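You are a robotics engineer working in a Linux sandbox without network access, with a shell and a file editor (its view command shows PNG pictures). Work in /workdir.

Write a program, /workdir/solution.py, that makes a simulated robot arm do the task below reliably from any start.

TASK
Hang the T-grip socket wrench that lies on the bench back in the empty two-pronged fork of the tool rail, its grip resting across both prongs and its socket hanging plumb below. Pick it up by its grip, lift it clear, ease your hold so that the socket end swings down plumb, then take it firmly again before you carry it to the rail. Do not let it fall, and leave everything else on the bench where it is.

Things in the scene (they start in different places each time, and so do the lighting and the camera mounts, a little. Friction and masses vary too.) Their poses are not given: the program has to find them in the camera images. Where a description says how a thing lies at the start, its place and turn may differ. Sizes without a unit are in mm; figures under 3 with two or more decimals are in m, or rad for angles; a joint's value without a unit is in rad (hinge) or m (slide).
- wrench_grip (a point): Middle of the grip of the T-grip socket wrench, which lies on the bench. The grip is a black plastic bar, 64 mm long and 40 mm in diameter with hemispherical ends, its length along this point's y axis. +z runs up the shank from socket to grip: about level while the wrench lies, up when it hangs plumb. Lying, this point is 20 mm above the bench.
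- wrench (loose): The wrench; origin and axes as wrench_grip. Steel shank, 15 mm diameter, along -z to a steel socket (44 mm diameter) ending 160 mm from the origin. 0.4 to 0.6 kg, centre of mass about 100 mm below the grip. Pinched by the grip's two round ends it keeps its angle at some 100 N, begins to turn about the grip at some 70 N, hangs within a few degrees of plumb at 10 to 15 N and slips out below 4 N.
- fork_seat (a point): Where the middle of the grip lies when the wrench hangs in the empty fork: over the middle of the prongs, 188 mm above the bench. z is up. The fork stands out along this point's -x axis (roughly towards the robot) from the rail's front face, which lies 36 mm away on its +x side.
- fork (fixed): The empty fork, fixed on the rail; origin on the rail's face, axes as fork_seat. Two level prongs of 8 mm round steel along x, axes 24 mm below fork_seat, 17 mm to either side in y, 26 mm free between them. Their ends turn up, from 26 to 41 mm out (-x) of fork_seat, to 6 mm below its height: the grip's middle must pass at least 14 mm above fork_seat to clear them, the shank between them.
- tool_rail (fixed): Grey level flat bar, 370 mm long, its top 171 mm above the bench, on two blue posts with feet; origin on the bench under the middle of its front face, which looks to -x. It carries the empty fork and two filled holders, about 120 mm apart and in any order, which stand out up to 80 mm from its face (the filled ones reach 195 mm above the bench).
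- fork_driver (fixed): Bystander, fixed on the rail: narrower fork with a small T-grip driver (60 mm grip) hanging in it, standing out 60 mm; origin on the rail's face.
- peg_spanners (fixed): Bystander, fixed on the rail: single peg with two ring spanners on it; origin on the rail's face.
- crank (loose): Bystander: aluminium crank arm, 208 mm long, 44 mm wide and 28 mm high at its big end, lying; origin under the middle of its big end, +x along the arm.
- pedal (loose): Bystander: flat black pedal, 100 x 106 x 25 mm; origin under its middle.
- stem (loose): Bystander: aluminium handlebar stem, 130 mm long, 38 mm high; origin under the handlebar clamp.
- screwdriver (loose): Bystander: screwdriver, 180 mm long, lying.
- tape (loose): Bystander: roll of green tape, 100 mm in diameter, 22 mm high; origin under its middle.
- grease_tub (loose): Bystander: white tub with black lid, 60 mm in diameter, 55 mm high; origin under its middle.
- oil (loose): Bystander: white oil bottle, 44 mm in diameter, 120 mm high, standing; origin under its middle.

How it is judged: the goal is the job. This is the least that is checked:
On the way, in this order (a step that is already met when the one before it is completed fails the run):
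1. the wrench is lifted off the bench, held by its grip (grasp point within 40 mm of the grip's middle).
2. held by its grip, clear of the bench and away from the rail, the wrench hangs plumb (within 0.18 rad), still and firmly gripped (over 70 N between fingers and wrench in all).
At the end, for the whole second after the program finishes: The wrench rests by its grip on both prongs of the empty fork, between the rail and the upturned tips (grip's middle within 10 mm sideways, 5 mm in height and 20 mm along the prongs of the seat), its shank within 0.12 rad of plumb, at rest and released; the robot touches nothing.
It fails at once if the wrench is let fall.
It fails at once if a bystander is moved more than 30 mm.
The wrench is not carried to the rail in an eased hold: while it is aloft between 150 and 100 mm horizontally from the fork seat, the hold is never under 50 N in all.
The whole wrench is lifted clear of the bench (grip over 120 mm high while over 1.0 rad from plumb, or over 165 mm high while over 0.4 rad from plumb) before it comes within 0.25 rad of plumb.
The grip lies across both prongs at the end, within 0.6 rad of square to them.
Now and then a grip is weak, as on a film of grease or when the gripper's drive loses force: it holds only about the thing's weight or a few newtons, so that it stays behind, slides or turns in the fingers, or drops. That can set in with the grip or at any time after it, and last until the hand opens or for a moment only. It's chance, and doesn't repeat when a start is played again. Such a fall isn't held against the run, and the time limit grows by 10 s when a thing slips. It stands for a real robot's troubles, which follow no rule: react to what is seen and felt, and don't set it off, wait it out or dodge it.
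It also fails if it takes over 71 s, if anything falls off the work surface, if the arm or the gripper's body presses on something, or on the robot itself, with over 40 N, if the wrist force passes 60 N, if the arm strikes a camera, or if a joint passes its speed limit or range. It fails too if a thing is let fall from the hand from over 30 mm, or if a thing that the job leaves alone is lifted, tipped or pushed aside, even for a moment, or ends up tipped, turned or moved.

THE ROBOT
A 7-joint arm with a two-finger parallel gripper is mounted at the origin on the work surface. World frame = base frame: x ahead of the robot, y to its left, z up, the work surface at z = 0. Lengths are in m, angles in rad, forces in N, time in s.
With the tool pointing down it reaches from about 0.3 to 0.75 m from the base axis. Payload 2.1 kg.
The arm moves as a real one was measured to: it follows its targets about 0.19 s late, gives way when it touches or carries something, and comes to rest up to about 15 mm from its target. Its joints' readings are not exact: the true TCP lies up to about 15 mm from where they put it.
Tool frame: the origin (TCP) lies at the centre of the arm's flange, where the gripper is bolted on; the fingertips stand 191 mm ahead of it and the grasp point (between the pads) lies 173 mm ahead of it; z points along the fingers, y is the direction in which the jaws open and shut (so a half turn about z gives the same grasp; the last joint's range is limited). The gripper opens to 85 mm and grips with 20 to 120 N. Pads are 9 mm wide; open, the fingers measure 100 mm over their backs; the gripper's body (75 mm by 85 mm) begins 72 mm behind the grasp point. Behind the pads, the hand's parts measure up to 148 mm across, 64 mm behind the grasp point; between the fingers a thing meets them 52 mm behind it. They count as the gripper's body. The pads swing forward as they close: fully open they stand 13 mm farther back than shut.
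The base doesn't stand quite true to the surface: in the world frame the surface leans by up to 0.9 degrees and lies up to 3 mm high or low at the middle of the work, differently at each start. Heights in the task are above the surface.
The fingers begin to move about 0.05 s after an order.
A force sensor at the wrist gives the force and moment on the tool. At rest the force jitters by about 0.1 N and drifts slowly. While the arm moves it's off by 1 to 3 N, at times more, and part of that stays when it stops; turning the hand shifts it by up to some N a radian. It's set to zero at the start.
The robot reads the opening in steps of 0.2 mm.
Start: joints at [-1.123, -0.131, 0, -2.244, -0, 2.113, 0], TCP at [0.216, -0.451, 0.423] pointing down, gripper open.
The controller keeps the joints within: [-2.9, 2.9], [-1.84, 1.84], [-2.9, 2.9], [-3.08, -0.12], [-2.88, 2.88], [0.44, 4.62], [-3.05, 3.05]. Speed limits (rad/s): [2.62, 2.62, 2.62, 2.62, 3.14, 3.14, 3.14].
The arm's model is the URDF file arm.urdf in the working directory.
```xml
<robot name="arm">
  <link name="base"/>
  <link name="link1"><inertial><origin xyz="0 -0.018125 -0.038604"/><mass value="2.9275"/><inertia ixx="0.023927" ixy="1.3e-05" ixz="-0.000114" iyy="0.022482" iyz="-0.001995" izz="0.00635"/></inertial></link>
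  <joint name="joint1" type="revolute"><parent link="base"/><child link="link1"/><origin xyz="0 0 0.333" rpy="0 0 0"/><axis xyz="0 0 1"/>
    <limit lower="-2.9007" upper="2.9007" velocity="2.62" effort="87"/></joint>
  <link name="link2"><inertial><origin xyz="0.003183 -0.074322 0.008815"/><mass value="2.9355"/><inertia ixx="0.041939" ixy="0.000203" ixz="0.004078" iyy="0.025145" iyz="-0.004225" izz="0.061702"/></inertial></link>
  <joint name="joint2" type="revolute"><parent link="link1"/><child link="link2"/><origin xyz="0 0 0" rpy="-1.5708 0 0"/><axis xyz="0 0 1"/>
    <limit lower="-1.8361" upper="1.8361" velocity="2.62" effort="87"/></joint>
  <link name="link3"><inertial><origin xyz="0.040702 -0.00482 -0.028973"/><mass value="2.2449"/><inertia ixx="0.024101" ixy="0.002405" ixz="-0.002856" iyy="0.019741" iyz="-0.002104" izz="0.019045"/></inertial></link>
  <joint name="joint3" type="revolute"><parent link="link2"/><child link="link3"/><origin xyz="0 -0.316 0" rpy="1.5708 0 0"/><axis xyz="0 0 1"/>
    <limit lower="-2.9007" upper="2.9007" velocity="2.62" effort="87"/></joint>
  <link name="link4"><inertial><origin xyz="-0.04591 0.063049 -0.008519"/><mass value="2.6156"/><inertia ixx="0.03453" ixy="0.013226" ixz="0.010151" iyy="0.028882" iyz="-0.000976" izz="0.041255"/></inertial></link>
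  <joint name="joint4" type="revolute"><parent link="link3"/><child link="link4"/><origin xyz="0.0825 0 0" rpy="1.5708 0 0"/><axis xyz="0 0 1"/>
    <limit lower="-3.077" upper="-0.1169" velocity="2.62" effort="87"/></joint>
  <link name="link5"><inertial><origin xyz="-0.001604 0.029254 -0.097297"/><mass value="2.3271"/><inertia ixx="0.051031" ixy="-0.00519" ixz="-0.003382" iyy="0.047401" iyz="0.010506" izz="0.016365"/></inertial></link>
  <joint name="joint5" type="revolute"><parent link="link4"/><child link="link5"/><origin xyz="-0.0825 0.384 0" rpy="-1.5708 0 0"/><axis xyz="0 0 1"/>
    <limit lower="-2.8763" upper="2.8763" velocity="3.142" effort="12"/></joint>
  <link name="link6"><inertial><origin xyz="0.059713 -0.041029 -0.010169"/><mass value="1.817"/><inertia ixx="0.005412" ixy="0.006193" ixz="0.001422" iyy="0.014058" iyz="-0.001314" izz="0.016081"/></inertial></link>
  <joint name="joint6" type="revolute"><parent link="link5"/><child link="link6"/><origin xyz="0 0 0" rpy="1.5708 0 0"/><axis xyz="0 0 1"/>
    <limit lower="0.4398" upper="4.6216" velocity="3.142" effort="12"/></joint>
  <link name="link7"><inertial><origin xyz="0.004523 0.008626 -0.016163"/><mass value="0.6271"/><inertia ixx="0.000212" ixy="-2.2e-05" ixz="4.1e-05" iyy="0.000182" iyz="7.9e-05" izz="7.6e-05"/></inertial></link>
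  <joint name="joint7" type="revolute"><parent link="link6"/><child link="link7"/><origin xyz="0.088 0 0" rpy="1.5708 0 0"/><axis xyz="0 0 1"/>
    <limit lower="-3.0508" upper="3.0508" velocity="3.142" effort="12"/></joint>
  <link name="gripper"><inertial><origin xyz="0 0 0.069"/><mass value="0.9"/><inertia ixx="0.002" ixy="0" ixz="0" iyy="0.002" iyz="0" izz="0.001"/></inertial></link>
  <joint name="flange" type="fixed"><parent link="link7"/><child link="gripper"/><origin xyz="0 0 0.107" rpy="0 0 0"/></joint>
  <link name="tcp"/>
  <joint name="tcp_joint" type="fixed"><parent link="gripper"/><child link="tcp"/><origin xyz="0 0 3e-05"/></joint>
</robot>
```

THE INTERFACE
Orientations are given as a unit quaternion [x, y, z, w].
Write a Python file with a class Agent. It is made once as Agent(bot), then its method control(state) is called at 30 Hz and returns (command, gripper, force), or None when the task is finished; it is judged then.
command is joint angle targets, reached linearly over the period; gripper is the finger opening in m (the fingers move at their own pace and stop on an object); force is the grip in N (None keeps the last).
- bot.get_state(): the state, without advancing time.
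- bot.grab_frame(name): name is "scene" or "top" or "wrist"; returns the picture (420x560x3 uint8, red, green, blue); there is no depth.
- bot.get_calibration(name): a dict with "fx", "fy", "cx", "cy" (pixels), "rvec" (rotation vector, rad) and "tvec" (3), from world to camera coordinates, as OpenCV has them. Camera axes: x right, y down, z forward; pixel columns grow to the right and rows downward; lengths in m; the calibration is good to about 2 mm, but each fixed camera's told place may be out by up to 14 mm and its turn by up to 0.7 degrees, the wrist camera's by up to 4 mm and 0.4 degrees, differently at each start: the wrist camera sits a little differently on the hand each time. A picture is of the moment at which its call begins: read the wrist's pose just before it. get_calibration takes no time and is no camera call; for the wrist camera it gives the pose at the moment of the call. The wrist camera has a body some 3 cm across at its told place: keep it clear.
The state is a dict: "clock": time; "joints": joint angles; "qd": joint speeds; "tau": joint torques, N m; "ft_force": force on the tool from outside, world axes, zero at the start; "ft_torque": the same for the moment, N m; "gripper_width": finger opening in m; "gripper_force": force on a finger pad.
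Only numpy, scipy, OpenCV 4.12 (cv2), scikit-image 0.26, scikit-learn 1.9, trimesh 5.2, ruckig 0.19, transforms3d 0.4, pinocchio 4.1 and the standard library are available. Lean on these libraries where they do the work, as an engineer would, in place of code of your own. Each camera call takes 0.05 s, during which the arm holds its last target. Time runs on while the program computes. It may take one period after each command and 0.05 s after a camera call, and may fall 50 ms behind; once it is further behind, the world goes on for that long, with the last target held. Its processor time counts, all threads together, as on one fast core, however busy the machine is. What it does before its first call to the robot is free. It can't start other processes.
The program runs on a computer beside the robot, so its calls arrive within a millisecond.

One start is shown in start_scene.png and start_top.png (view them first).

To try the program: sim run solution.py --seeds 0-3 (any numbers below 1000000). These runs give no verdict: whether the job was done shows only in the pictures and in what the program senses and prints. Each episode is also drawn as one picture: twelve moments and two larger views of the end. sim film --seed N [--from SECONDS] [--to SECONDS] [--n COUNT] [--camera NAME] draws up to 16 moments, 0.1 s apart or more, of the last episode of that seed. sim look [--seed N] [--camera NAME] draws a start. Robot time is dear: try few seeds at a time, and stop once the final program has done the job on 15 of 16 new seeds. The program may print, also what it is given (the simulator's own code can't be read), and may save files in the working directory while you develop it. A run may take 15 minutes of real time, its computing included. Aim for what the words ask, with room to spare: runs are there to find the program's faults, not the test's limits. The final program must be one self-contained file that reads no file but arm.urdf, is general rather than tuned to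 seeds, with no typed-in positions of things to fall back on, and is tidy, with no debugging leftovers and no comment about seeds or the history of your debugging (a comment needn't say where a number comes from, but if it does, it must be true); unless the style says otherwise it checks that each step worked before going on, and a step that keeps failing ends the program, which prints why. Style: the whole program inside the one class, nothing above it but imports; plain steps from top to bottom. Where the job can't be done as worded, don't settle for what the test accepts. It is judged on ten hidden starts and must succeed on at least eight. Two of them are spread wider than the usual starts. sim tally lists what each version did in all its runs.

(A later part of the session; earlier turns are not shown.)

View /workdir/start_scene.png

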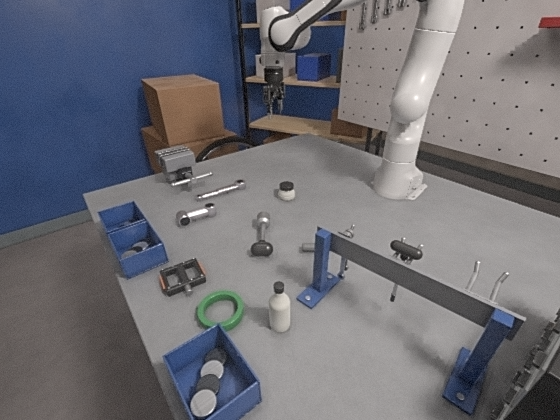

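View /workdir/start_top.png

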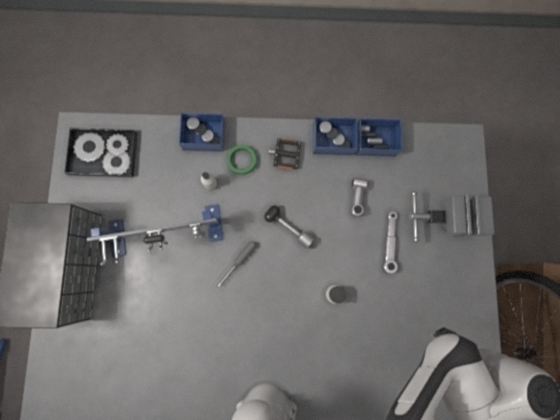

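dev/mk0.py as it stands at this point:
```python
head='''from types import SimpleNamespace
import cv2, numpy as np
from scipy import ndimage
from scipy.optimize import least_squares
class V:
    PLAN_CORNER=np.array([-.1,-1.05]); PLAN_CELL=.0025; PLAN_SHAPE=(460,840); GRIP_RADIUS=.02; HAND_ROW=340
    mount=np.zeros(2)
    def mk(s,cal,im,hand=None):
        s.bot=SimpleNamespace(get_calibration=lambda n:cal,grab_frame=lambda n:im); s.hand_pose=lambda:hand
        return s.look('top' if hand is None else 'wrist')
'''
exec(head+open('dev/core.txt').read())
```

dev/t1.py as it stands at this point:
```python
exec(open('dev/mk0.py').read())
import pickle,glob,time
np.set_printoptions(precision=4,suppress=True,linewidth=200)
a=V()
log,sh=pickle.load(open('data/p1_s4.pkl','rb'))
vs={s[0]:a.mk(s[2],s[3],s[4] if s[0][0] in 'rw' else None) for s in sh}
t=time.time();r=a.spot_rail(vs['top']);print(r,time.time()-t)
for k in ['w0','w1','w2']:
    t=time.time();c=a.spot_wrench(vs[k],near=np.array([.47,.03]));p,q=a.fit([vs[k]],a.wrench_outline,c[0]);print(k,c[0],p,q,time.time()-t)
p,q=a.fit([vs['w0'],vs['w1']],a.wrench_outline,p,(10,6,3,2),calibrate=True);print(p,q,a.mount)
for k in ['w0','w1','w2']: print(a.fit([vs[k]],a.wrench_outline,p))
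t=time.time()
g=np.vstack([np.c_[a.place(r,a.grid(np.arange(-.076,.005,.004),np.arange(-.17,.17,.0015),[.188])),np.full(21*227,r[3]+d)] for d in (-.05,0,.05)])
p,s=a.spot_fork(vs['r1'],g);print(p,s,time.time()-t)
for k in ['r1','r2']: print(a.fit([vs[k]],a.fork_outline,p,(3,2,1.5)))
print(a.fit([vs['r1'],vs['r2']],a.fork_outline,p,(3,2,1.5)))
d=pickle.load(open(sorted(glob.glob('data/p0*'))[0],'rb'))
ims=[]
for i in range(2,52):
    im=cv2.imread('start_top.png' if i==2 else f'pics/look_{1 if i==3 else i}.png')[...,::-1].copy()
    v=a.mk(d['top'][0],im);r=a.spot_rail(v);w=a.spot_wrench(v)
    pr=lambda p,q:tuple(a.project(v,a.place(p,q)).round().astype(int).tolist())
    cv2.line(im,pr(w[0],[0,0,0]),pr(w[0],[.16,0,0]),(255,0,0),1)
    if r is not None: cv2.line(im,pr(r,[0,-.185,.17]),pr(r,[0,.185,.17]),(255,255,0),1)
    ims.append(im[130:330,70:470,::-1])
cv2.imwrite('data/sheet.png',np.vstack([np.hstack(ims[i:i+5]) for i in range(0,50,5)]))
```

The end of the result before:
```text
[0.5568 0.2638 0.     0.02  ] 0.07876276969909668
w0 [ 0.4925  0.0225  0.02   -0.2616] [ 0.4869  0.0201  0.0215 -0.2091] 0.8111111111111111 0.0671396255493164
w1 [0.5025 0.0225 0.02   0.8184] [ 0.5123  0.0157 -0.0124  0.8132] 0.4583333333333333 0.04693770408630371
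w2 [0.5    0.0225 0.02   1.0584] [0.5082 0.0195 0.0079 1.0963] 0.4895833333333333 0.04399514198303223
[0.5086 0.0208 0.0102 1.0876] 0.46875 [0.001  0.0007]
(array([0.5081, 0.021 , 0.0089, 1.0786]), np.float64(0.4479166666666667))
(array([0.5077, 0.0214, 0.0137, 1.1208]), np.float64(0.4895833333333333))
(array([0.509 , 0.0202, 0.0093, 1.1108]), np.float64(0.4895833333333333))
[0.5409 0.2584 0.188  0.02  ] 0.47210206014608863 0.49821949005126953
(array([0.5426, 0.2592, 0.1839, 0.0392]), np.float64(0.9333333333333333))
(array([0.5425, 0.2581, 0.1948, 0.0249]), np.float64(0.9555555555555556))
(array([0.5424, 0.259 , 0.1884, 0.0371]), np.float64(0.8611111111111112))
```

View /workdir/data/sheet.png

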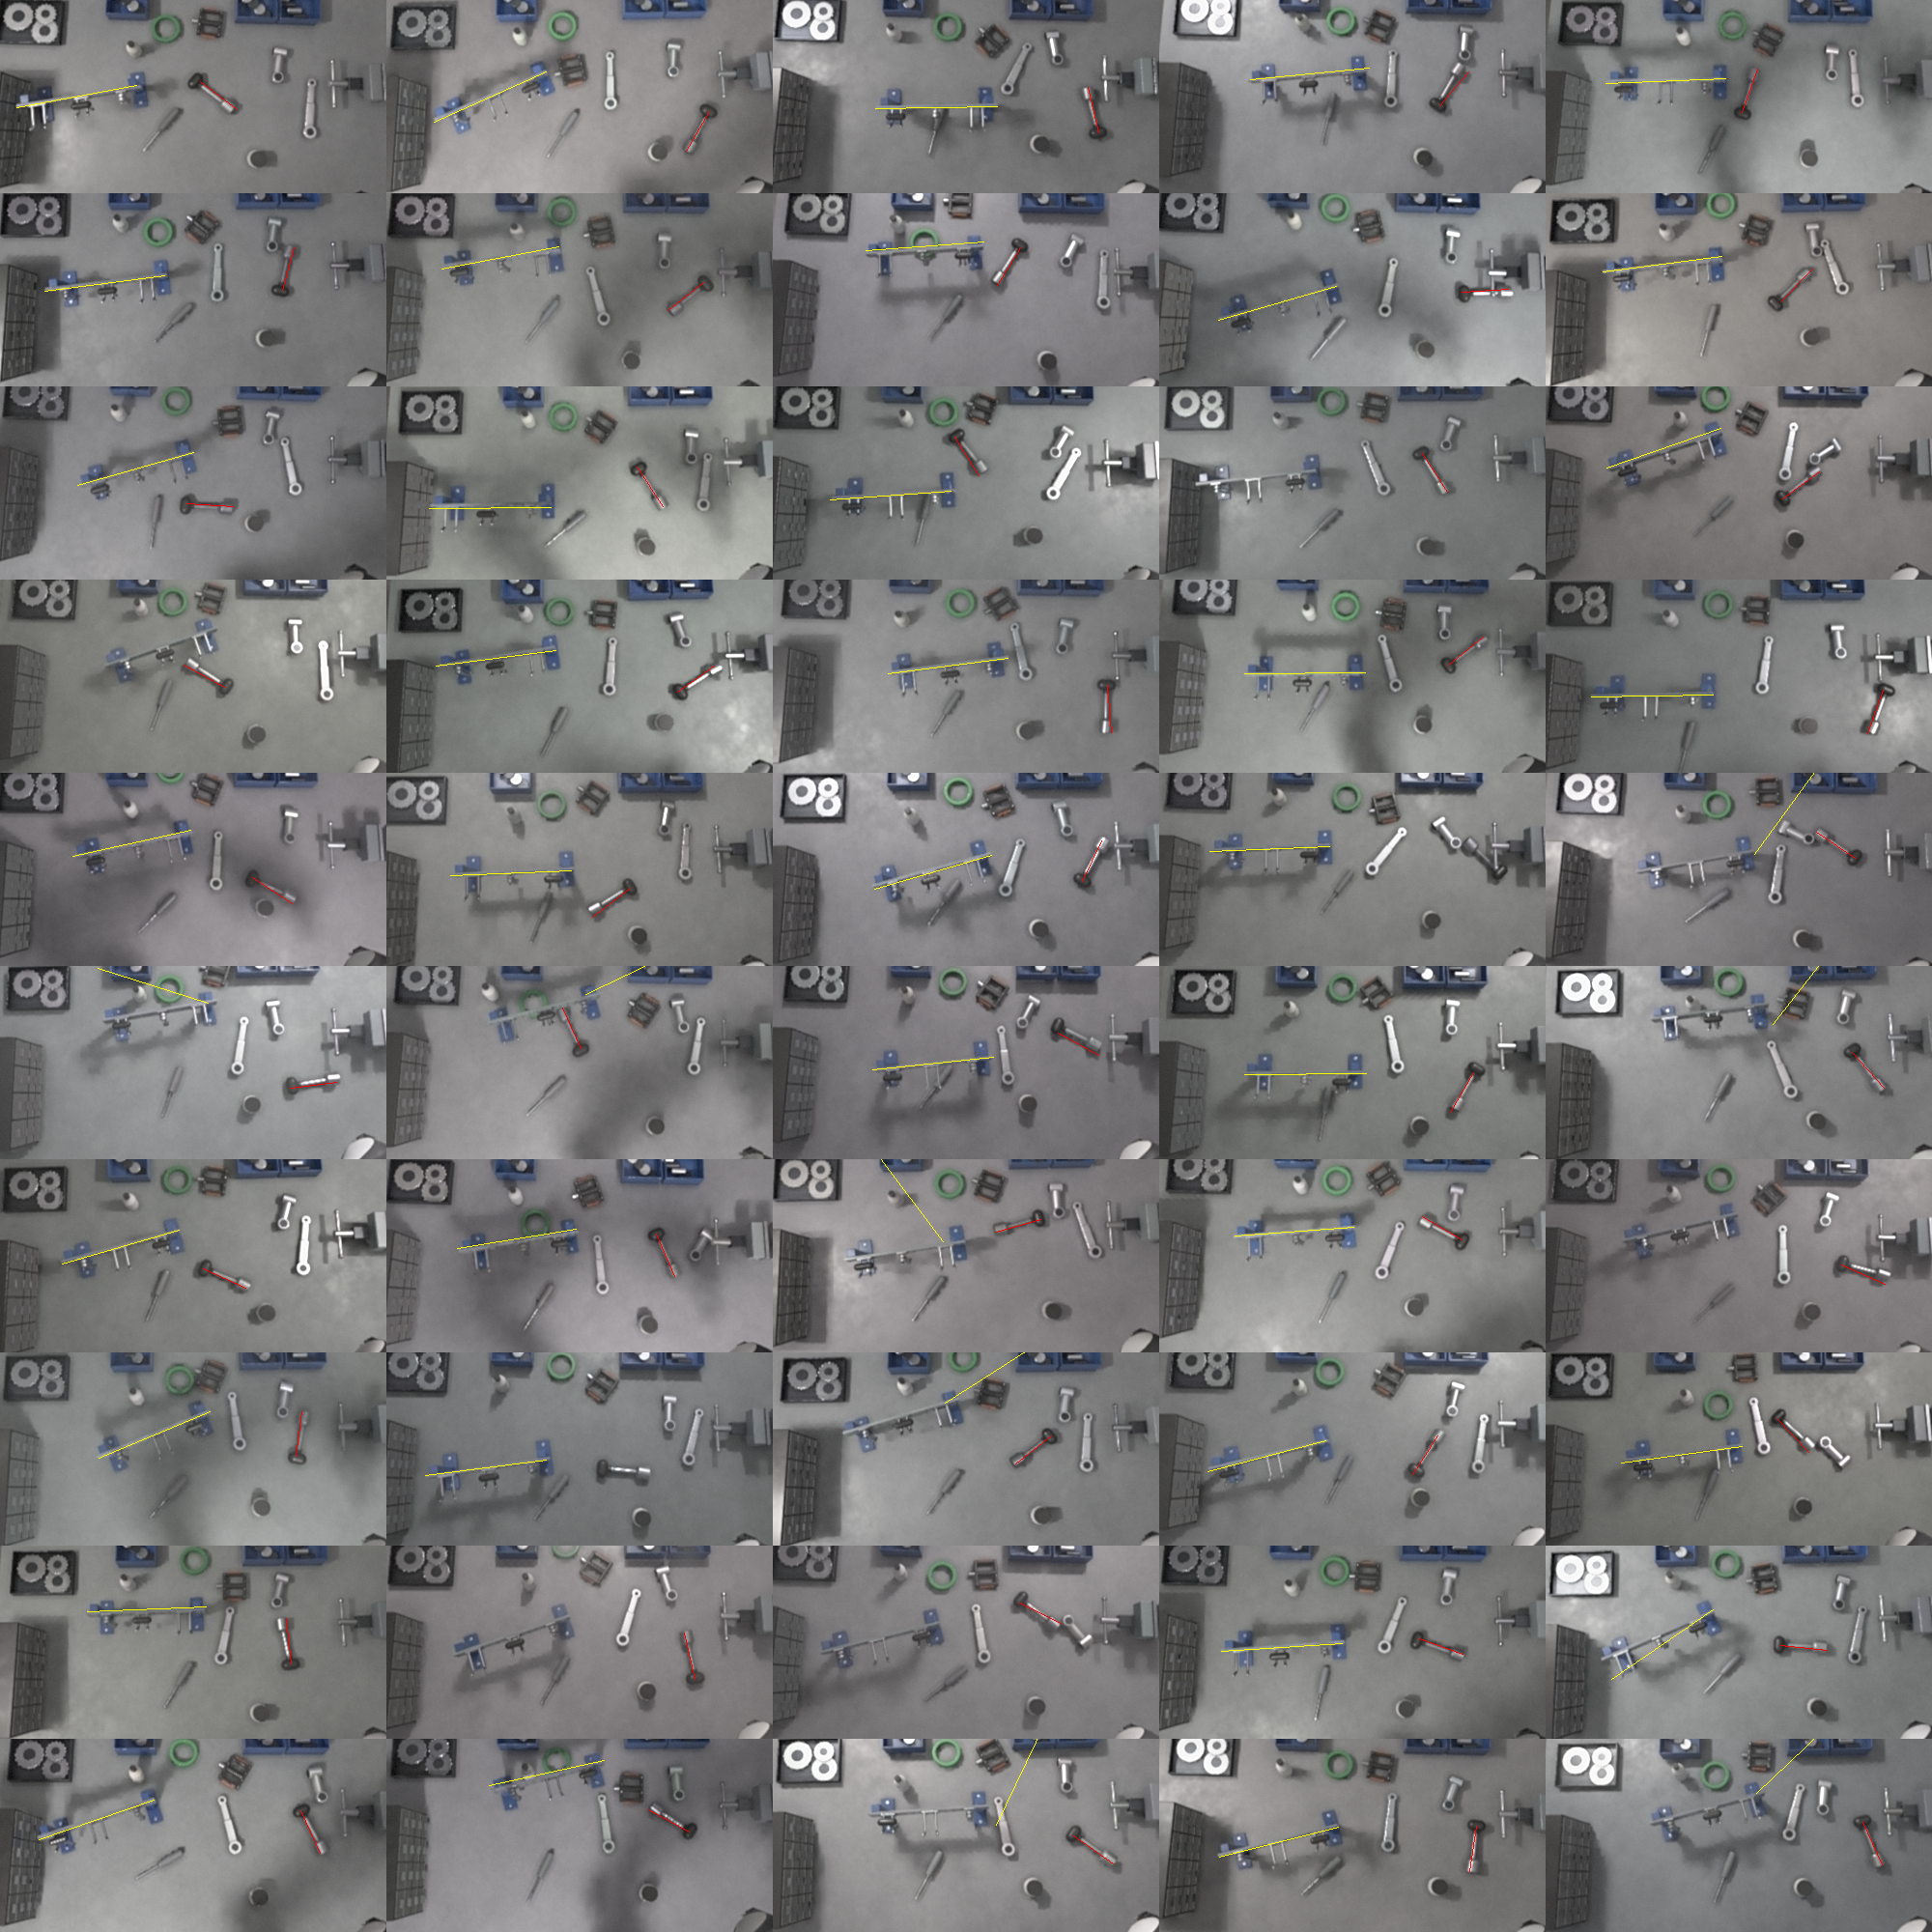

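```bash
cd /workdir; python - <<'E'
import cv2,numpy as np
o=[]
for s in [13,15,24,25,26,29,32,34,37,41,42,47]:
    im=cv2.imread(f'pics/look_{s+2}.png').astype(np.float32)[100:300,70:390]
    b=(im[...,0]-im[...,2])/(im[...,0]+im[...,2]+20)
    print(s,np.median(b).round(3),np.percentile(b[80:,:200],99.3).round(2))
    o.append(cv2.resize(np.clip(b/.4*255,0,255).astype(np.uint8),None,fx=2,fy=2,interpolation=cv2.INTER_NEAREST))
cv2.imwrite('data/sheet.png',np.vstack([np.hstack(o[i:i+3]) for i in range(0,12,3)]))
E
```

View /workdir/data/sheet.png

```text
13 0.007 0.14
15 -0.014 0.11
24 -0.003 0.1
25 0.006 0.08
26 -0.003 0.13
29 0.0 0.07
32 -0.006 0.18
34 -0.012 0.13
37 0.003 0.15
41 -0.01 0.15
42 -0.004 0.13
47 -0.006 0.1
```

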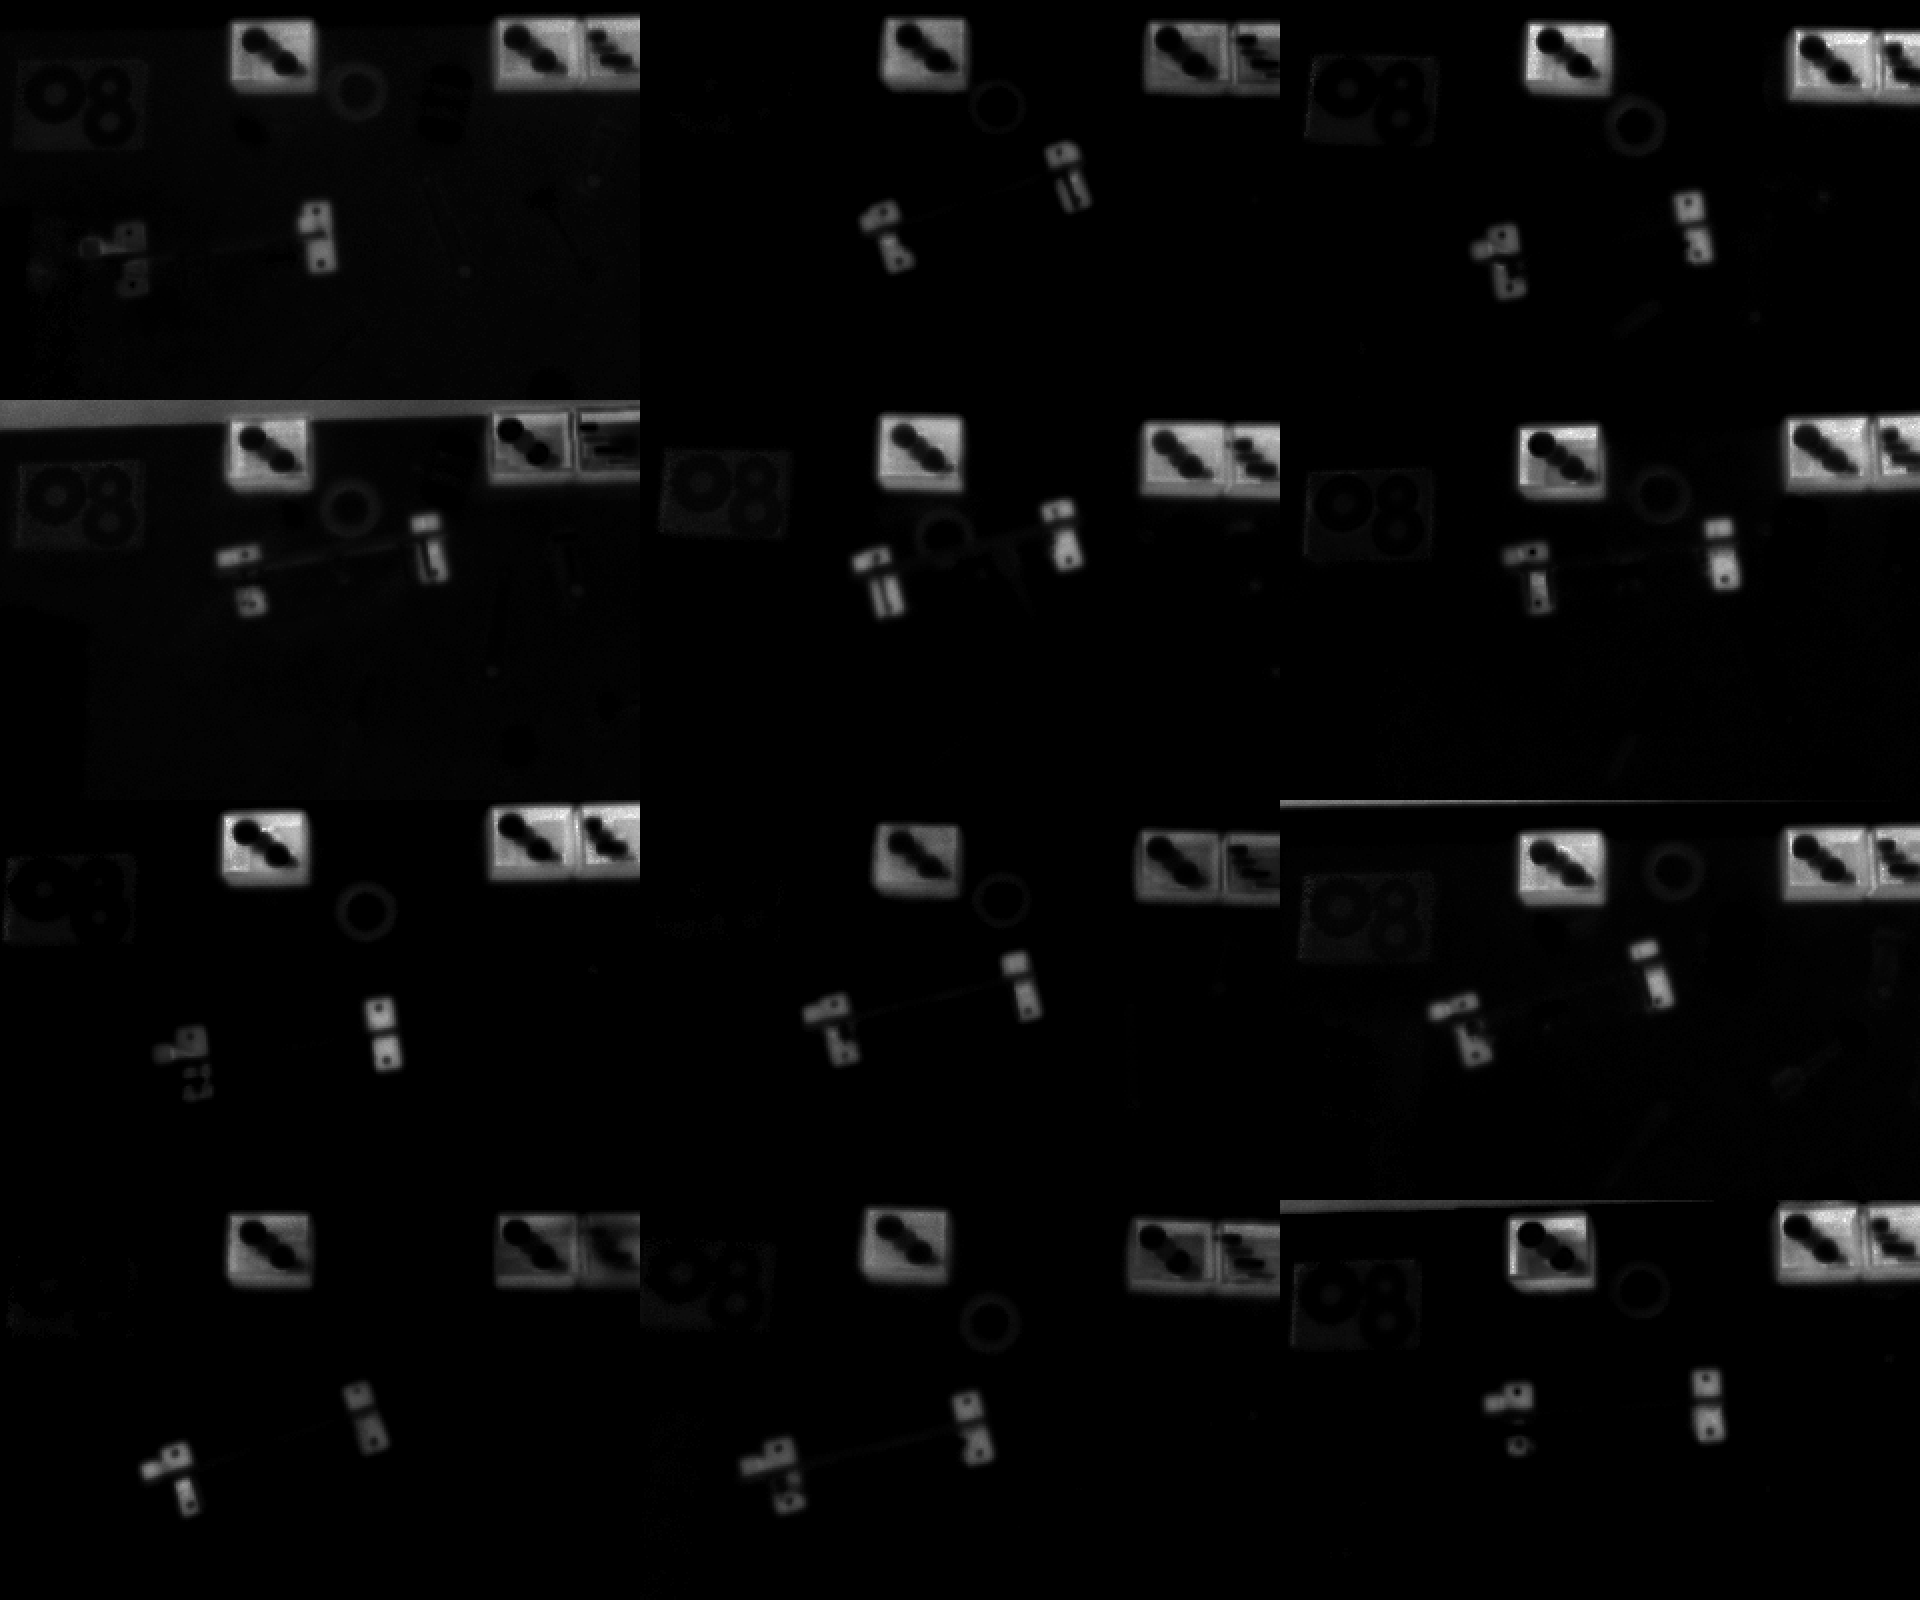

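```bash
cd /workdir; for s in $(seq 50 99); do sim look --seed $s --camera top >/dev/null; done; python - <<'E'
s=open('dev/core.txt').read()
a=s.index("        red, _, blue"); b=s.index("    def spot_wrench")
s=s[:a]+'''        red, green, blue = cv2.GaussianBlur(view.image.astype(np.float32), (0, 0), 0.7).transpose(2, 0, 1)
        tint = (blue - (red + green) / 2) / (blue + red + 20)
        mask = tint - np.median(tint[140:, 100:-100]) > 0.04
        wide = cv2.morphologyEx(ndimage.binary_fill_holes(ndimage.binary_closing(mask, iterations=2)).astype(np.uint8),
                                cv2.MORPH_OPEN, np.ones((23, 23)))
        blueness = (mask & (cv2.dilate(wide, np.ones((13, 13))) == 0)).astype(np.float32)
        nearby = cv2.dilate(blueness, np.ones((7, 7)))
        spots = np.argwhere(self.plan_view(view, nearby, 0.005)[::2, ::2] > 0.5) * 2 * self.PLAN_CELL + self.PLAN_CORNER
        right = np.c_[spots, np.zeros(len(spots))][np.hypot(*spots.T) < 0.9]
        foot = self.grid([-0.073, -0.05, -0.03, -0.01, 0.01, 0.033], [-0.015, 0.015], [0.005])
        post = self.grid([-0.02], [0], [0.06, 0.11, 0.17])
        around = np.r_[self.grid([-0.092, 0.052], [-0.015, 0, 0.015], [0]),
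                       self.grid([-0.07, -0.05, 0.03], [-0.035, 0.035], [0])]
        marks, weights = np.r_[foot, post, around], np.r_[np.full(15, 1 / 15), np.full(12, -1 / 12)]
        best, best_score = None, 0.3
        for yaw in np.arange(-1.2, 1.2, 0.02):
            turn = np.array([0, 0, 0, yaw])
            left = right + self.place(turn, [0, 0.32, 0])
            paired = self.sample(nearby, self.project(view, left)) > 0.5
            if not paired.any():
                continue
            scores = [self.sample(blueness, self.project(view, side[paired, None] + self.place(turn, marks)))
                      @ weights for side in (right, left)]
            score = (scores[0] + scores[1] + np.minimum(*scores)) / 3
            if score.max() > best_score:
                best_score = score.max()
                best = np.r_[right[paired][score.argmax()] + self.place(turn, [-0.04, 0.16, 0]), yaw]
        self.dbg=best_score
        return best

'''+s[b:]
a=s.index("            i, j = np.unravel_index(score"); b=s.index("    @staticmethod\n    def rod_outline")
s=s[:a]+'''            by_heading = score.max(axis=0)
            peaks = by_heading == ndimage.maximum_filter1d(by_heading, 15, mode="wrap")
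            for j in np.flatnonzero(peaks & (by_heading > 0.6)):
                spot = self.PLAN_CORNER + (cell + shifts[score[:, j].argmax()]) * self.PLAN_CELL
                found.append((by_heading[j], np.r_[spot, self.GRIP_RADIUS, headings[j]]))
        nudges = self.grid([-0.004, -0.002, 0, 0.002, 0.004], [-0.004, -0.002, 0, 0.002, 0.004], [0],
                           [-0.1, -0.05, 0, 0.05, 0.1])
        ranked = []
        for score, pose in sorted(found, key=lambda item: -item[0])[:12]:
            pose, strength = self.best_guess(view, self.wrench_outline, pose + nudges)
            ranked.append((score + 2 * strength, pose))
        self.dbg=sorted(ranked, key=lambda item: -item[0])
        return [pose for _, pose in sorted(ranked, key=lambda item: -item[0])]

'''+s[b:]
s=s.replace('''    def spot_fork(self, view, guesses):
        """The one of these seat poses at which the picture shows the fork best."""''','''    def best_guess(self, view, outline, guesses):
        """The one of these poses at which the picture shows the outline best, and how well."""''').replace("model = self.fork_outline(self.relative(middle","model = outline(self.relative(middle")
open('dev/core.txt','w').write(s)
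E
cat > dev/t2.py <<'E'
exec(open('dev/mk0.py').read())
import pickle,glob,time
np.set_printoptions(precision=3,suppress=True,linewidth=200)
a=V()
d=pickle.load(open(sorted(glob.glob('data/p0*'))[0],'rb'))
ims=[]
for i in range(2,102):
    im=cv2.imread('start_top.png' if i==2 else f'pics/look_{1 if i==3 else i}.png')[...,::-1].copy()
    v=a.mk(d['top'][0],im);t=time.time();r=a.spot_rail(v);rs=a.dbg;t1=time.time();w=a.spot_wrench(v);t2=time.time()
    o=[x for x in a.dbg if np.hypot(*(x[1]-w[0])[:2])>.02]
    print(i-2,r,'%.2f'%rs,w[0],'%.2f %.2f'%(a.dbg[0][0],o[0][0] if o else 0),'%.2f %.2f'%(t1-t,t2-t1))
    pr=lambda p,q:tuple(a.project(v,a.place(p,q)).round().astype(int).tolist())
    cv2.line(im,pr(w[0],[0,0,0]),pr(w[0],[.16,0,0]),(255,0,0),1)
    if r is not None: cv2.line(im,pr(r,[0,-.185,.17]),pr(r,[0,.185,.17]),(255,255,0),1)
    ims.append(im[130:330,70:470,::-1])
for k in (0,1): cv2.imwrite(f'data/sheet{k}.png',np.vstack([np.hstack(ims[i:i+5]) for i in range(50*k,50*k+50,5)]))
E
python dev/t2.py
```

View /workdir/data/sheet1.png

```text
0 [0.521 0.394 0.    0.12 ] 0.71 [ 0.582  0.015  0.02  -2.242] 2.04 1.43 0.05 0.12
1 [0.516 0.317 0.    0.4  ] 0.84 [ 0.468 -0.401  0.02   2.608] 2.49 1.38 0.20 0.10
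2 [ 0.483  0.136  0.    -0.02 ] 0.88 [ 0.392 -0.406  0.02   0.208] 2.22 1.61 0.06 0.12
3 [0.585 0.177 0.    0.06 ] 0.86 [ 0.492 -0.254  0.02  -0.692] 2.30 1.68 0.13 0.11
4 [0.565 0.265 0.    0.   ] 0.89 [ 0.469  0.03   0.02  -0.332] 2.35 1.51 0.22 0.10
5 [0.544 0.31  0.    0.1  ] 0.89 [ 0.518 -0.264  0.02  -0.322] 2.28 1.29 0.15 0.13
6 [0.611 0.284 0.    0.12 ] 0.89 [ 0.542 -0.394  0.02   2.148] 2.41 1.54 0.15 0.10
7 [0.637 0.164 0.    0.02 ] 0.71 [ 0.676 -0.151  0.02   2.508] 2.33 1.78 0.19 0.10
8 [0.48  0.269 0.    0.26 ] 0.82 [ 0.506 -0.34   0.02  -1.422] 2.27 1.61 0.05 0.12
9 [0.59  0.277 0.    0.06 ] 0.89 [ 0.481 -0.105  0.02  -0.802] 2.02 1.46 0.20 0.11
10 [0.563 0.216 0.    0.24 ] 0.82 [ 0.453  0.069  0.02  -1.592] 2.59 1.54 0.15 0.11
11 [ 0.448  0.311  0.    -0.02 ] 1.00 [ 0.574 -0.164  0.02  -2.602] 2.55 1.50 0.22 0.10
12 [0.484 0.263 0.    0.04 ] 0.90 [ 0.694  0.073  0.02  -2.652] 2.43 1.50 0.10 0.12
13 [0.54  0.342 0.    0.06 ] 0.51 [ 0.627 -0.201  0.02  -2.652] 2.60 1.25 0.19 0.10
14 [0.62  0.266 0.    0.3  ] 0.74 [ 0.472 -0.106  0.02  -0.982] 2.43 1.88 0.15 0.19
15 [0.612 0.139 0.    0.32 ] 0.88 [ 0.49  -0.069  0.02   0.958] 2.50 1.27 0.19 0.10
16 [0.578 0.293 0.    0.14 ] 0.85 [ 0.465 -0.299  0.02  -0.932] 2.53 1.73 0.07 0.12
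17 [0.551 0.094 0.    0.12 ] 0.95 [ 0.489 -0.443  0.02  -3.092] 2.50 1.38 0.18 0.10
18 [ 0.523  0.191  0.    -0.02 ] 1.00 [ 0.558 -0.292  0.02  -0.972] 2.52 1.47 0.12 0.08
19 [0.465 0.305 0.    0.   ] 0.93 [ 0.47  -0.457  0.02   2.688] 2.40 1.63 0.16 0.09
20 [0.595 0.227 0.    0.16 ] 0.65 [ 0.493 -0.16   0.02  -2.082] 2.21 1.55 0.06 0.10
21 [0.509 0.248 0.    0.04 ] 0.84 [ 0.462 -0.128  0.02   2.098] 2.46 1.52 0.07 0.11
22 [0.51  0.144 0.    0.26 ] 0.82 [ 0.48  -0.358  0.02  -0.552] 2.28 1.51 0.21 0.10
23 [0.587 0.299 0.    0.02 ] 0.96 [ 0.172 -0.772  0.02   0.098] 1.52 1.51 0.18 0.12
24 [0.545 0.172 0.    0.16 ] 0.87 [ 0.557 -0.361  0.02   0.888] 2.40 1.34 0.15 0.10
25 [0.678 0.143 0.    0.14 ] 0.69 [ 0.436 -0.292  0.02  -1.562] 2.18 1.56 0.20 0.09
26 [0.688 0.146 0.    0.24 ] 0.83 [0.571 0.039 0.02  0.448] 2.49 1.50 0.17 0.09
27 [0.507 0.141 0.    0.08 ] 0.82 [ 0.623 -0.28   0.02  -2.122] 1.77 1.48 0.18 0.10
28 [ 0.481  0.191  0.    -0.04 ] 0.93 [ 0.481 -0.373  0.02   2.608] 1.90 1.55 0.22 0.11
29 [0.671 0.124 0.    0.12 ] 0.72 [ 0.559 -0.353  0.02  -2.532] 2.43 1.68 0.06 0.10
30 [0.548 0.261 0.    0.24 ] 0.84 [ 0.482  0.004  0.02  -1.952] 2.45 1.45 0.16 0.13
31 [0.563 0.233 0.    0.14 ] 0.71 [ 0.598 -0.228  0.02  -2.732] 2.51 1.57 0.08 0.10
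32 [0.533 0.228 0.    0.14 ] 0.69 [ 0.654 -0.219  0.02   1.788] 2.40 1.49 0.20 0.14
33 [0.594 0.218 0.    0.04 ] 0.83 [ 0.571 -0.343  0.02   0.948] 2.49 1.37 0.22 0.10
34 [0.601 0.217 0.    0.22 ] 0.82 [ 0.492 -0.315  0.02  -2.002] 2.19 1.39 0.12 0.11
35 [0.564 0.159 0.    0.38 ] 0.72 [ 0.491 -0.317  0.02  -0.302] 2.24 1.34 0.20 0.07
36 [0.463 0.328 0.    0.14 ] 0.81 [ 0.452 -0.033  0.02  -1.812] 1.92 1.66 0.06 0.11
37 [0.615 0.236 0.    0.3  ] 0.65 [ 0.565 -0.254  0.02   2.298] 2.29 1.38 0.15 0.12
38 [0.496 0.297 0.    0.22 ] 0.98 [ 0.431 -0.163  0.02  -0.622] 1.99 1.60 0.22 0.14
39 [0.501 0.214 0.    0.12 ] 0.82 [ 0.634 -0.099  0.02  -2.472] 2.46 1.78 0.20 0.13
40 [0.61 0.19 0.   0.  ] 0.85 [ 0.445 -0.292  0.02   0.038] 2.55 1.28 0.22 0.11
41 [0.54  0.251 0.    0.3  ] 0.74 [ 0.394 -0.352  0.02   0.158] 2.51 1.48 0.17 0.11
42 [0.531 0.312 0.    0.22 ] 0.80 [ 0.667 -0.154  0.02  -2.112] 1.74 1.46 0.05 0.13
43 [0.504 0.253 0.    0.04 ] 0.93 [ 0.531 -0.186  0.02  -2.042] 2.44 1.38 0.18 0.11
44 [0.539 0.284 0.    0.38 ] 0.86 [ 0.517 -0.099  0.02  -1.652] 2.41 1.71 0.23 0.12
45 [0.57  0.336 0.    0.3  ] 0.80 [ 0.607 -0.34   0.02  -2.732] 2.54 1.43 0.32 0.10
46 [0.705 0.139 0.    0.26 ] 0.81 [ 0.537 -0.342  0.02   1.008] 2.65 1.56 0.32 0.17
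47 [0.599 0.153 0.    0.04 ] 0.75 [ 0.522 -0.329  0.02  -2.292] 2.44 1.55 0.34 0.13
48 [0.501 0.267 0.    0.22 ] 0.89 [ 0.552 -0.392  0.02   2.918] 2.47 1.70 0.18 0.12
49 [0.597 0.133 0.    0.28 ] 0.74 [ 0.567 -0.388  0.02  -2.832] 2.38 1.49 0.06 0.10
50 [0.626 0.176 0.    0.36 ] 0.67 [ 0.459 -0.288  0.02  -1.102] 2.01 1.55 0.18 0.11
51 [0.587 0.219 0.    0.02 ] 0.94 [ 0.418 -0.288  0.02  -0.212] 2.25 1.44 0.13 0.12
52 [ 0.473  0.281  0.    -0.02 ] 0.91 [ 0.576 -0.267  0.02   0.578] 2.10 1.93 0.13 0.13
53 [0.561 0.206 0.    0.36 ] 0.81 [ 0.653 -0.099  0.02  -0.792] 2.62 1.48 0.14 0.14
54 [0.638 0.161 0.    0.24 ] 0.80 [ 0.647 -0.208  0.02   1.238] 2.60 1.69 0.20 0.08
55 [0.625 0.237 0.    0.06 ] 0.87 [ 0.588 -0.213  0.02   1.008] 2.39 1.37 0.18 0.10
56 [0.64  0.121 0.    0.3  ] 0.84 [ 0.604 -0.326  0.02  -2.352] 2.44 1.24 0.24 0.08
57 [0.516 0.159 0.    0.12 ] 0.96 [ 0.58  -0.276  0.02   3.088] 2.40 1.41 0.24 0.11
58 [0.629 0.153 0.    0.04 ] 0.67 [ 0.621 -0.279  0.02   1.608] 2.43 1.37 0.20 0.08
59 [0.584 0.36  0.    0.1  ] 0.73 [ 0.505 -0.328  0.02   0.388] 2.51 1.62 0.06 0.13
60 [0.586 0.131 0.    0.36 ] 0.99 [ 0.506 -0.087  0.02  -2.412] 2.47 1.54 0.23 0.10
61 [0.46  0.214 0.    0.26 ] 0.94 [ 0.544 -0.143  0.02  -0.082] 2.55 1.61 0.15 0.11
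62 [0.499 0.315 0.    0.1  ] 1.00 [ 0.423 -0.167  0.02  -0.962] 2.49 1.69 0.19 0.10
63 [0.474 0.314 0.    0.2  ] 0.87 [ 0.508 -0.153  0.02   0.038] 2.16 1.29 0.13 0.09
64 [0.554 0.31  0.    0.1  ] 0.85 [ 0.553 -0.086  0.02   2.448] 2.49 1.30 0.19 0.10
65 [0.635 0.172 0.    0.06 ] 0.64 [ 0.646 -0.19   0.02  -1.642] 2.14 1.82 0.08 0.12
66 [0.561 0.237 0.    0.22 ] 0.88 [ 0.692 -0.008  0.02  -2.012] 2.68 1.43 0.21 0.09
67 [0.645 0.227 0.    0.06 ] 0.71 [ 0.481 -0.069  0.02  -2.112] 2.41 1.45 0.12 0.11
68 [0.463 0.236 0.    0.24 ] 0.91 [ 0.633  0.021  0.02  -2.102] 2.37 1.40 0.06 0.10
69 [0.53  0.329 0.    0.26 ] 1.00 [ 0.65  -0.144  0.02   2.488] 2.13 1.45 0.24 0.12
70 [0.569 0.248 0.    0.34 ] 0.80 [ 0.49   0.001  0.02  -2.592] 2.47 1.45 0.09 0.08
71 [0.611 0.287 0.    0.22 ] 0.49 [ 0.546 -0.216  0.02  -1.822] 1.84 1.22 0.19 0.09
72 [ 0.468  0.276  0.    -0.02 ] 0.88 [ 0.555 -0.104  0.02  -0.562] 2.34 1.56 0.18 0.12
73 [0.591 0.106 0.    0.36 ] 0.88 [ 0.537 -0.337  0.02  -0.042] 2.17 1.44 0.21 0.11
74 [0.473 0.191 0.    0.24 ] 0.73 [ 0.462 -0.131  0.02   2.568] 1.96 1.73 0.12 0.11
75 [0.623 0.096 0.    0.24 ] 0.77 [ 0.519 -0.349  0.02   1.228] 2.11 1.54 0.06 0.10
76 [0.552 0.313 0.    0.28 ] 0.78 [ 0.715 -0.052  0.02   2.248] 2.49 1.66 0.13 0.09
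77 [0.55  0.297 0.    0.06 ] 0.89 [ 0.475 -0.411  0.02   1.958] 2.48 1.44 0.19 0.12
78 [0.582 0.154 0.    0.32 ] 0.76 [ 0.403 -0.319  0.02  -0.372] 2.31 1.78 0.20 0.11
79 [ 0.506  0.171  0.    -0.04 ] 0.92 [ 0.567 -0.324  0.02   0.808] 2.02 1.32 0.19 0.09
80 [0.589 0.269 0.    0.2  ] 0.96 [ 0.551 -0.048  0.02   2.328] 2.46 1.53 0.11 0.12
81 [0.648 0.191 0.    0.24 ] 0.81 [ 0.535 -0.306  0.02   2.258] 2.36 1.56 0.27 0.08
82 [0.661 0.166 0.    0.36 ] 0.79 [ 0.538 -0.328  0.02   0.098] 2.15 1.36 0.14 0.12
83 [0.526 0.229 0.    0.12 ] 0.92 [ 0.615 -0.215  0.02   0.808] 2.67 1.32 0.25 0.09
84 [0.542 0.204 0.    0.32 ] 0.94 [ 0.639 -0.209  0.02  -1.922] 2.40 1.77 0.13 0.12
85 [0.474 0.314 0.    0.2  ] 0.93 [ 0.499 -0.3    0.02  -1.502] 2.04 1.43 0.20 0.10
86 [0.579 0.235 0.    0.1  ] 0.68 [ 0.523 -0.298  0.02   0.768] 2.32 1.32 0.08 0.09
87 [0.575 0.282 0.    0.16 ] 0.81 [ 0.54  -0.169  0.02  -0.882] 1.75 1.35 0.14 0.11
88 [0.538 0.366 0.    0.24 ] 0.98 [ 0.592 -0.012  0.02  -2.052] 2.19 1.59 0.18 0.11
89 [ 0.621  0.216  0.    -0.04 ] 0.81 [ 0.47  -0.286  0.02  -3.022] 2.25 1.77 0.13 0.15
90 [0.48  0.277 0.    0.16 ] 0.99 [ 0.509 -0.036  0.02  -2.172] 2.34 1.39 0.20 0.11
91 [0.546 0.304 0.    0.12 ] 0.97 [ 0.576 -0.146  0.02  -2.102] 2.36 1.47 0.08 0.10
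92 [0.581 0.259 0.    0.12 ] 0.76 [ 0.495 -0.108  0.02   0.338] 2.39 1.67 0.13 0.10
93 [0.601 0.309 0.    0.12 ] 0.87 [ 0.679 -0.158  0.02   2.668] 2.39 1.55 0.11 0.11
94 [ 0.66   0.232  0.    -0.06 ] 0.78 [ 0.466 -0.306  0.02  -0.272] 2.67 1.36 0.06 0.11
95 [0.619 0.33  0.    0.1  ] 0.65 [ 0.494 -0.436  0.02   1.638] 2.26 1.64 0.06 0.11
96 [0.633 0.193 0.    0.14 ] 0.71 [ 0.445 -0.281  0.02  -2.072] 2.28 1.29 0.21 0.11
97 [0.511 0.376 0.    0.36 ] 0.78 [ 0.408 -0.32   0.02   0.938] 2.24 1.36 0.13 0.09
98 [0.53  0.312 0.    0.06 ] 0.98 [ 0.603 -0.244  0.02   2.548] 2.51 1.60 0.06 0.11
99 [0.642 0.194 0.    0.32 ] 0.70 [ 0.42  -0.323  0.02   0.578] 2.58 1.29 0.07 0.09
```

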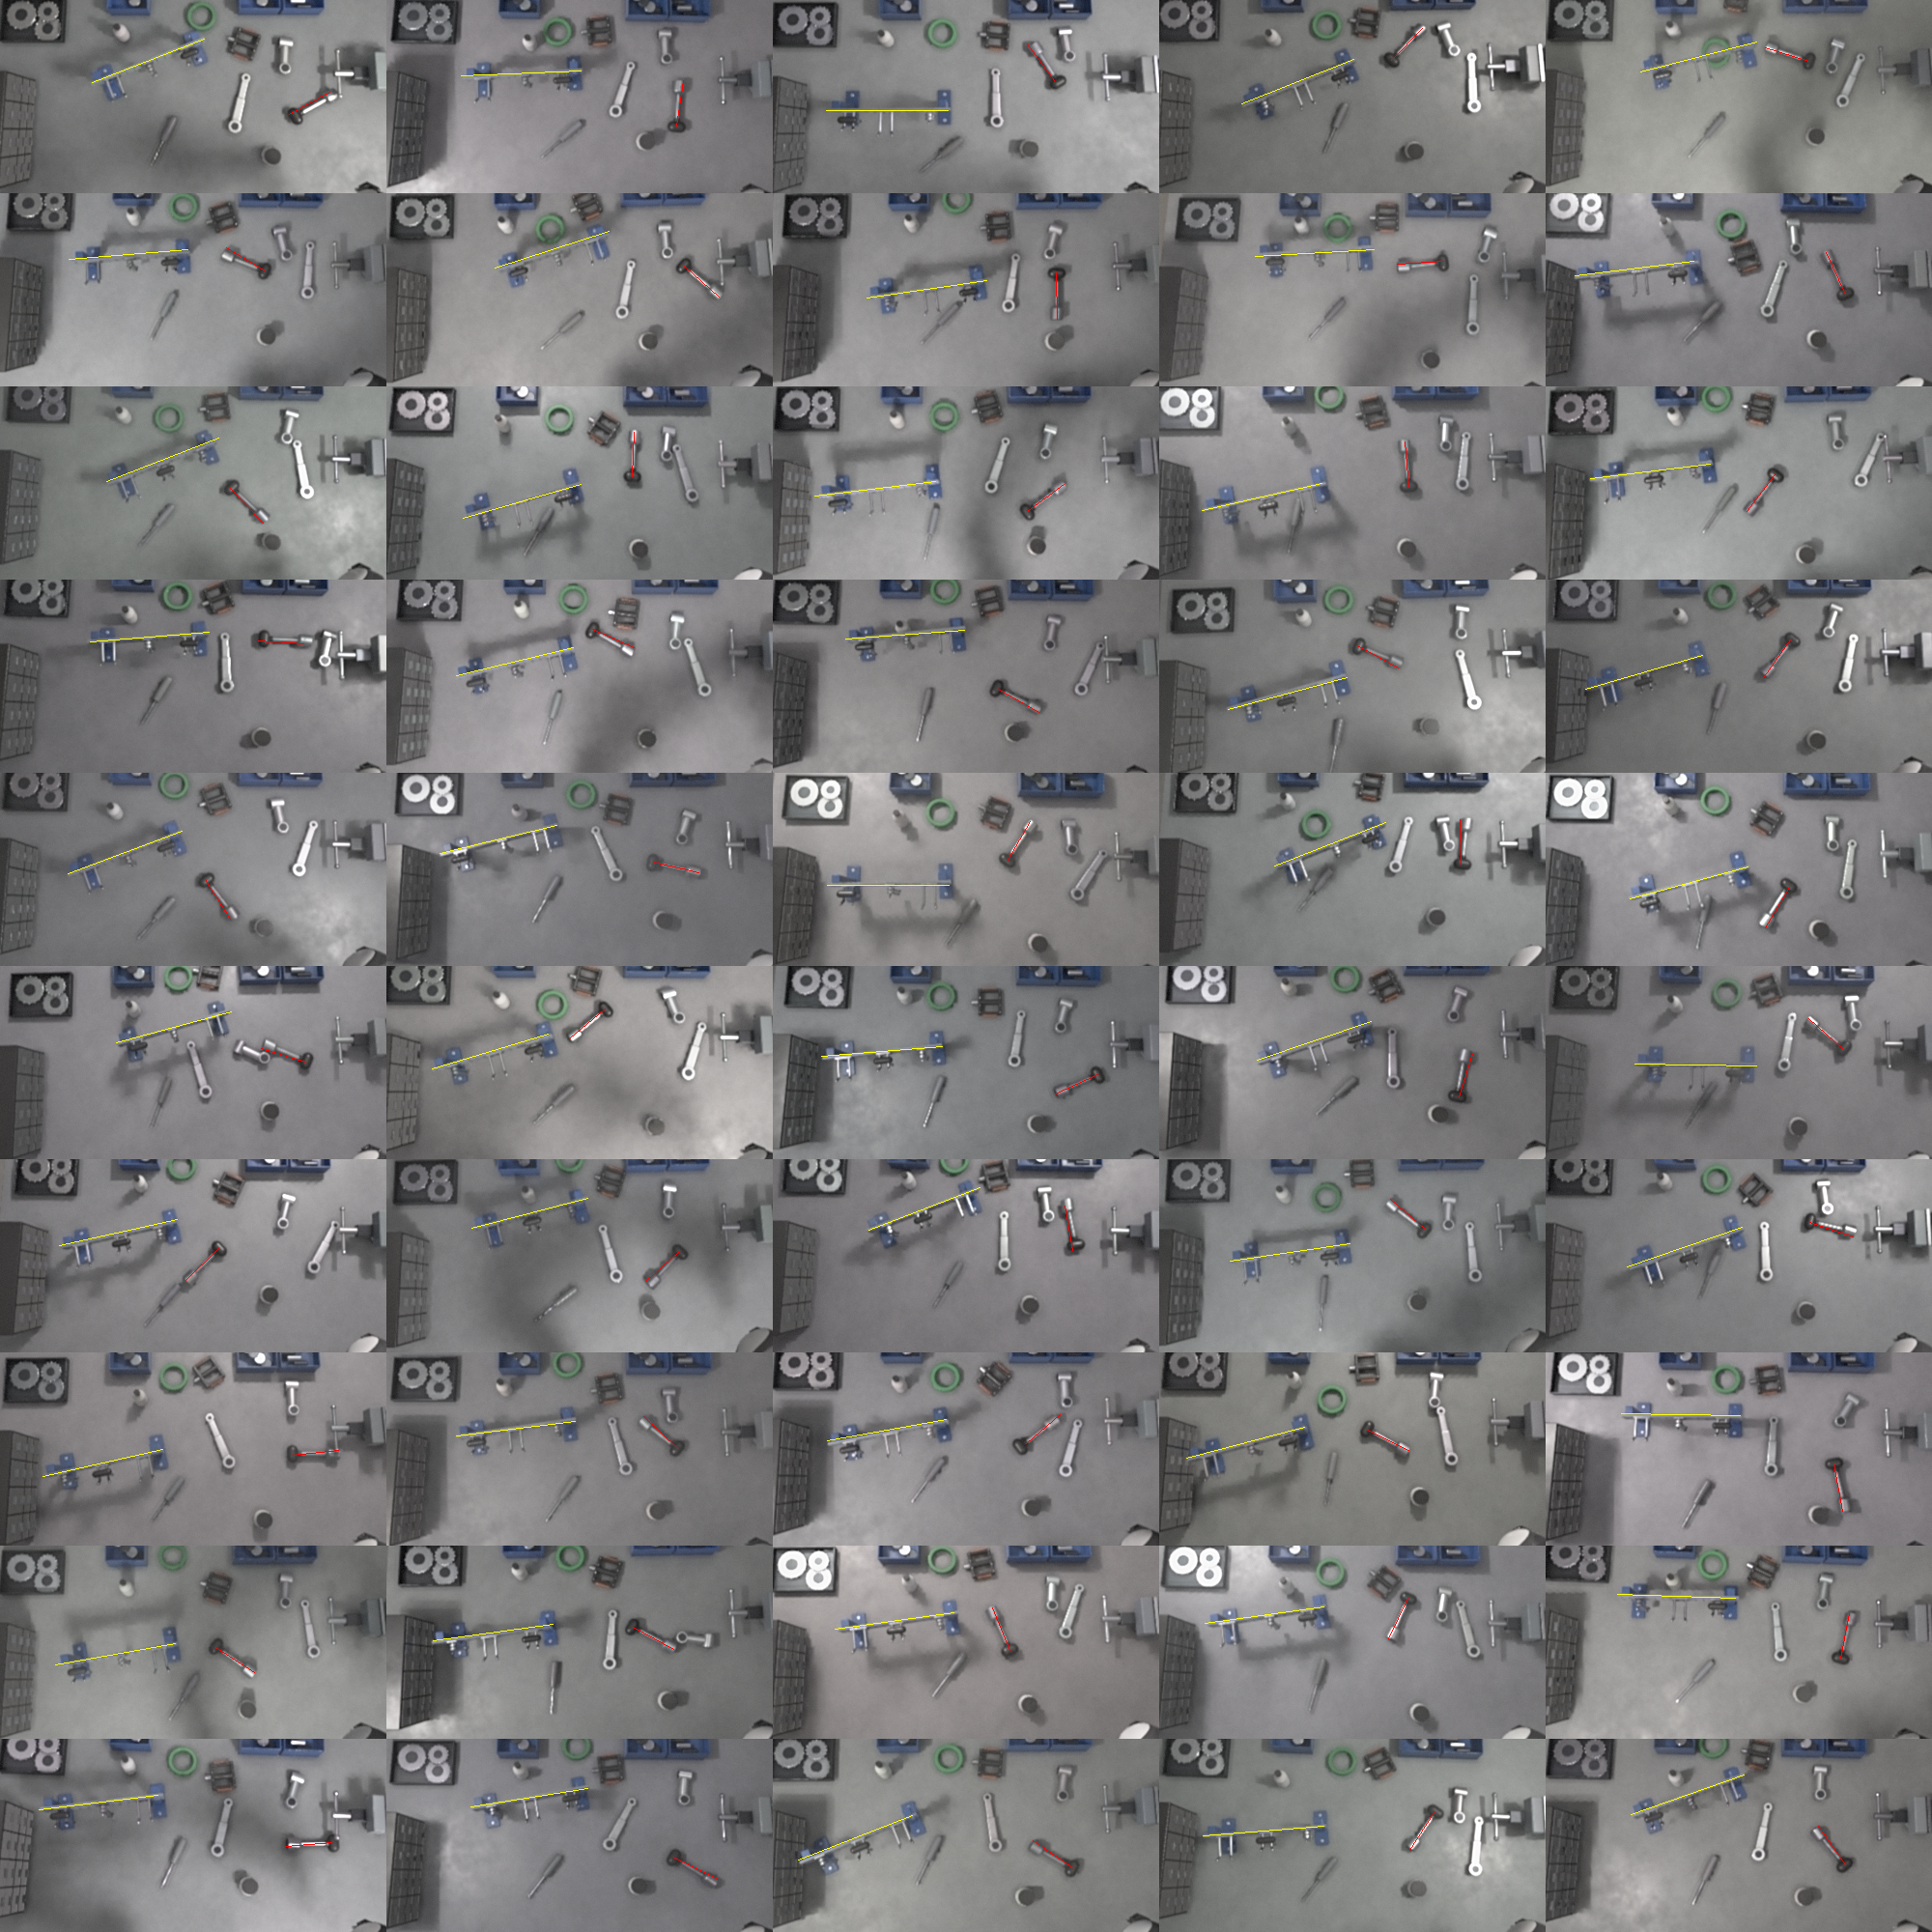

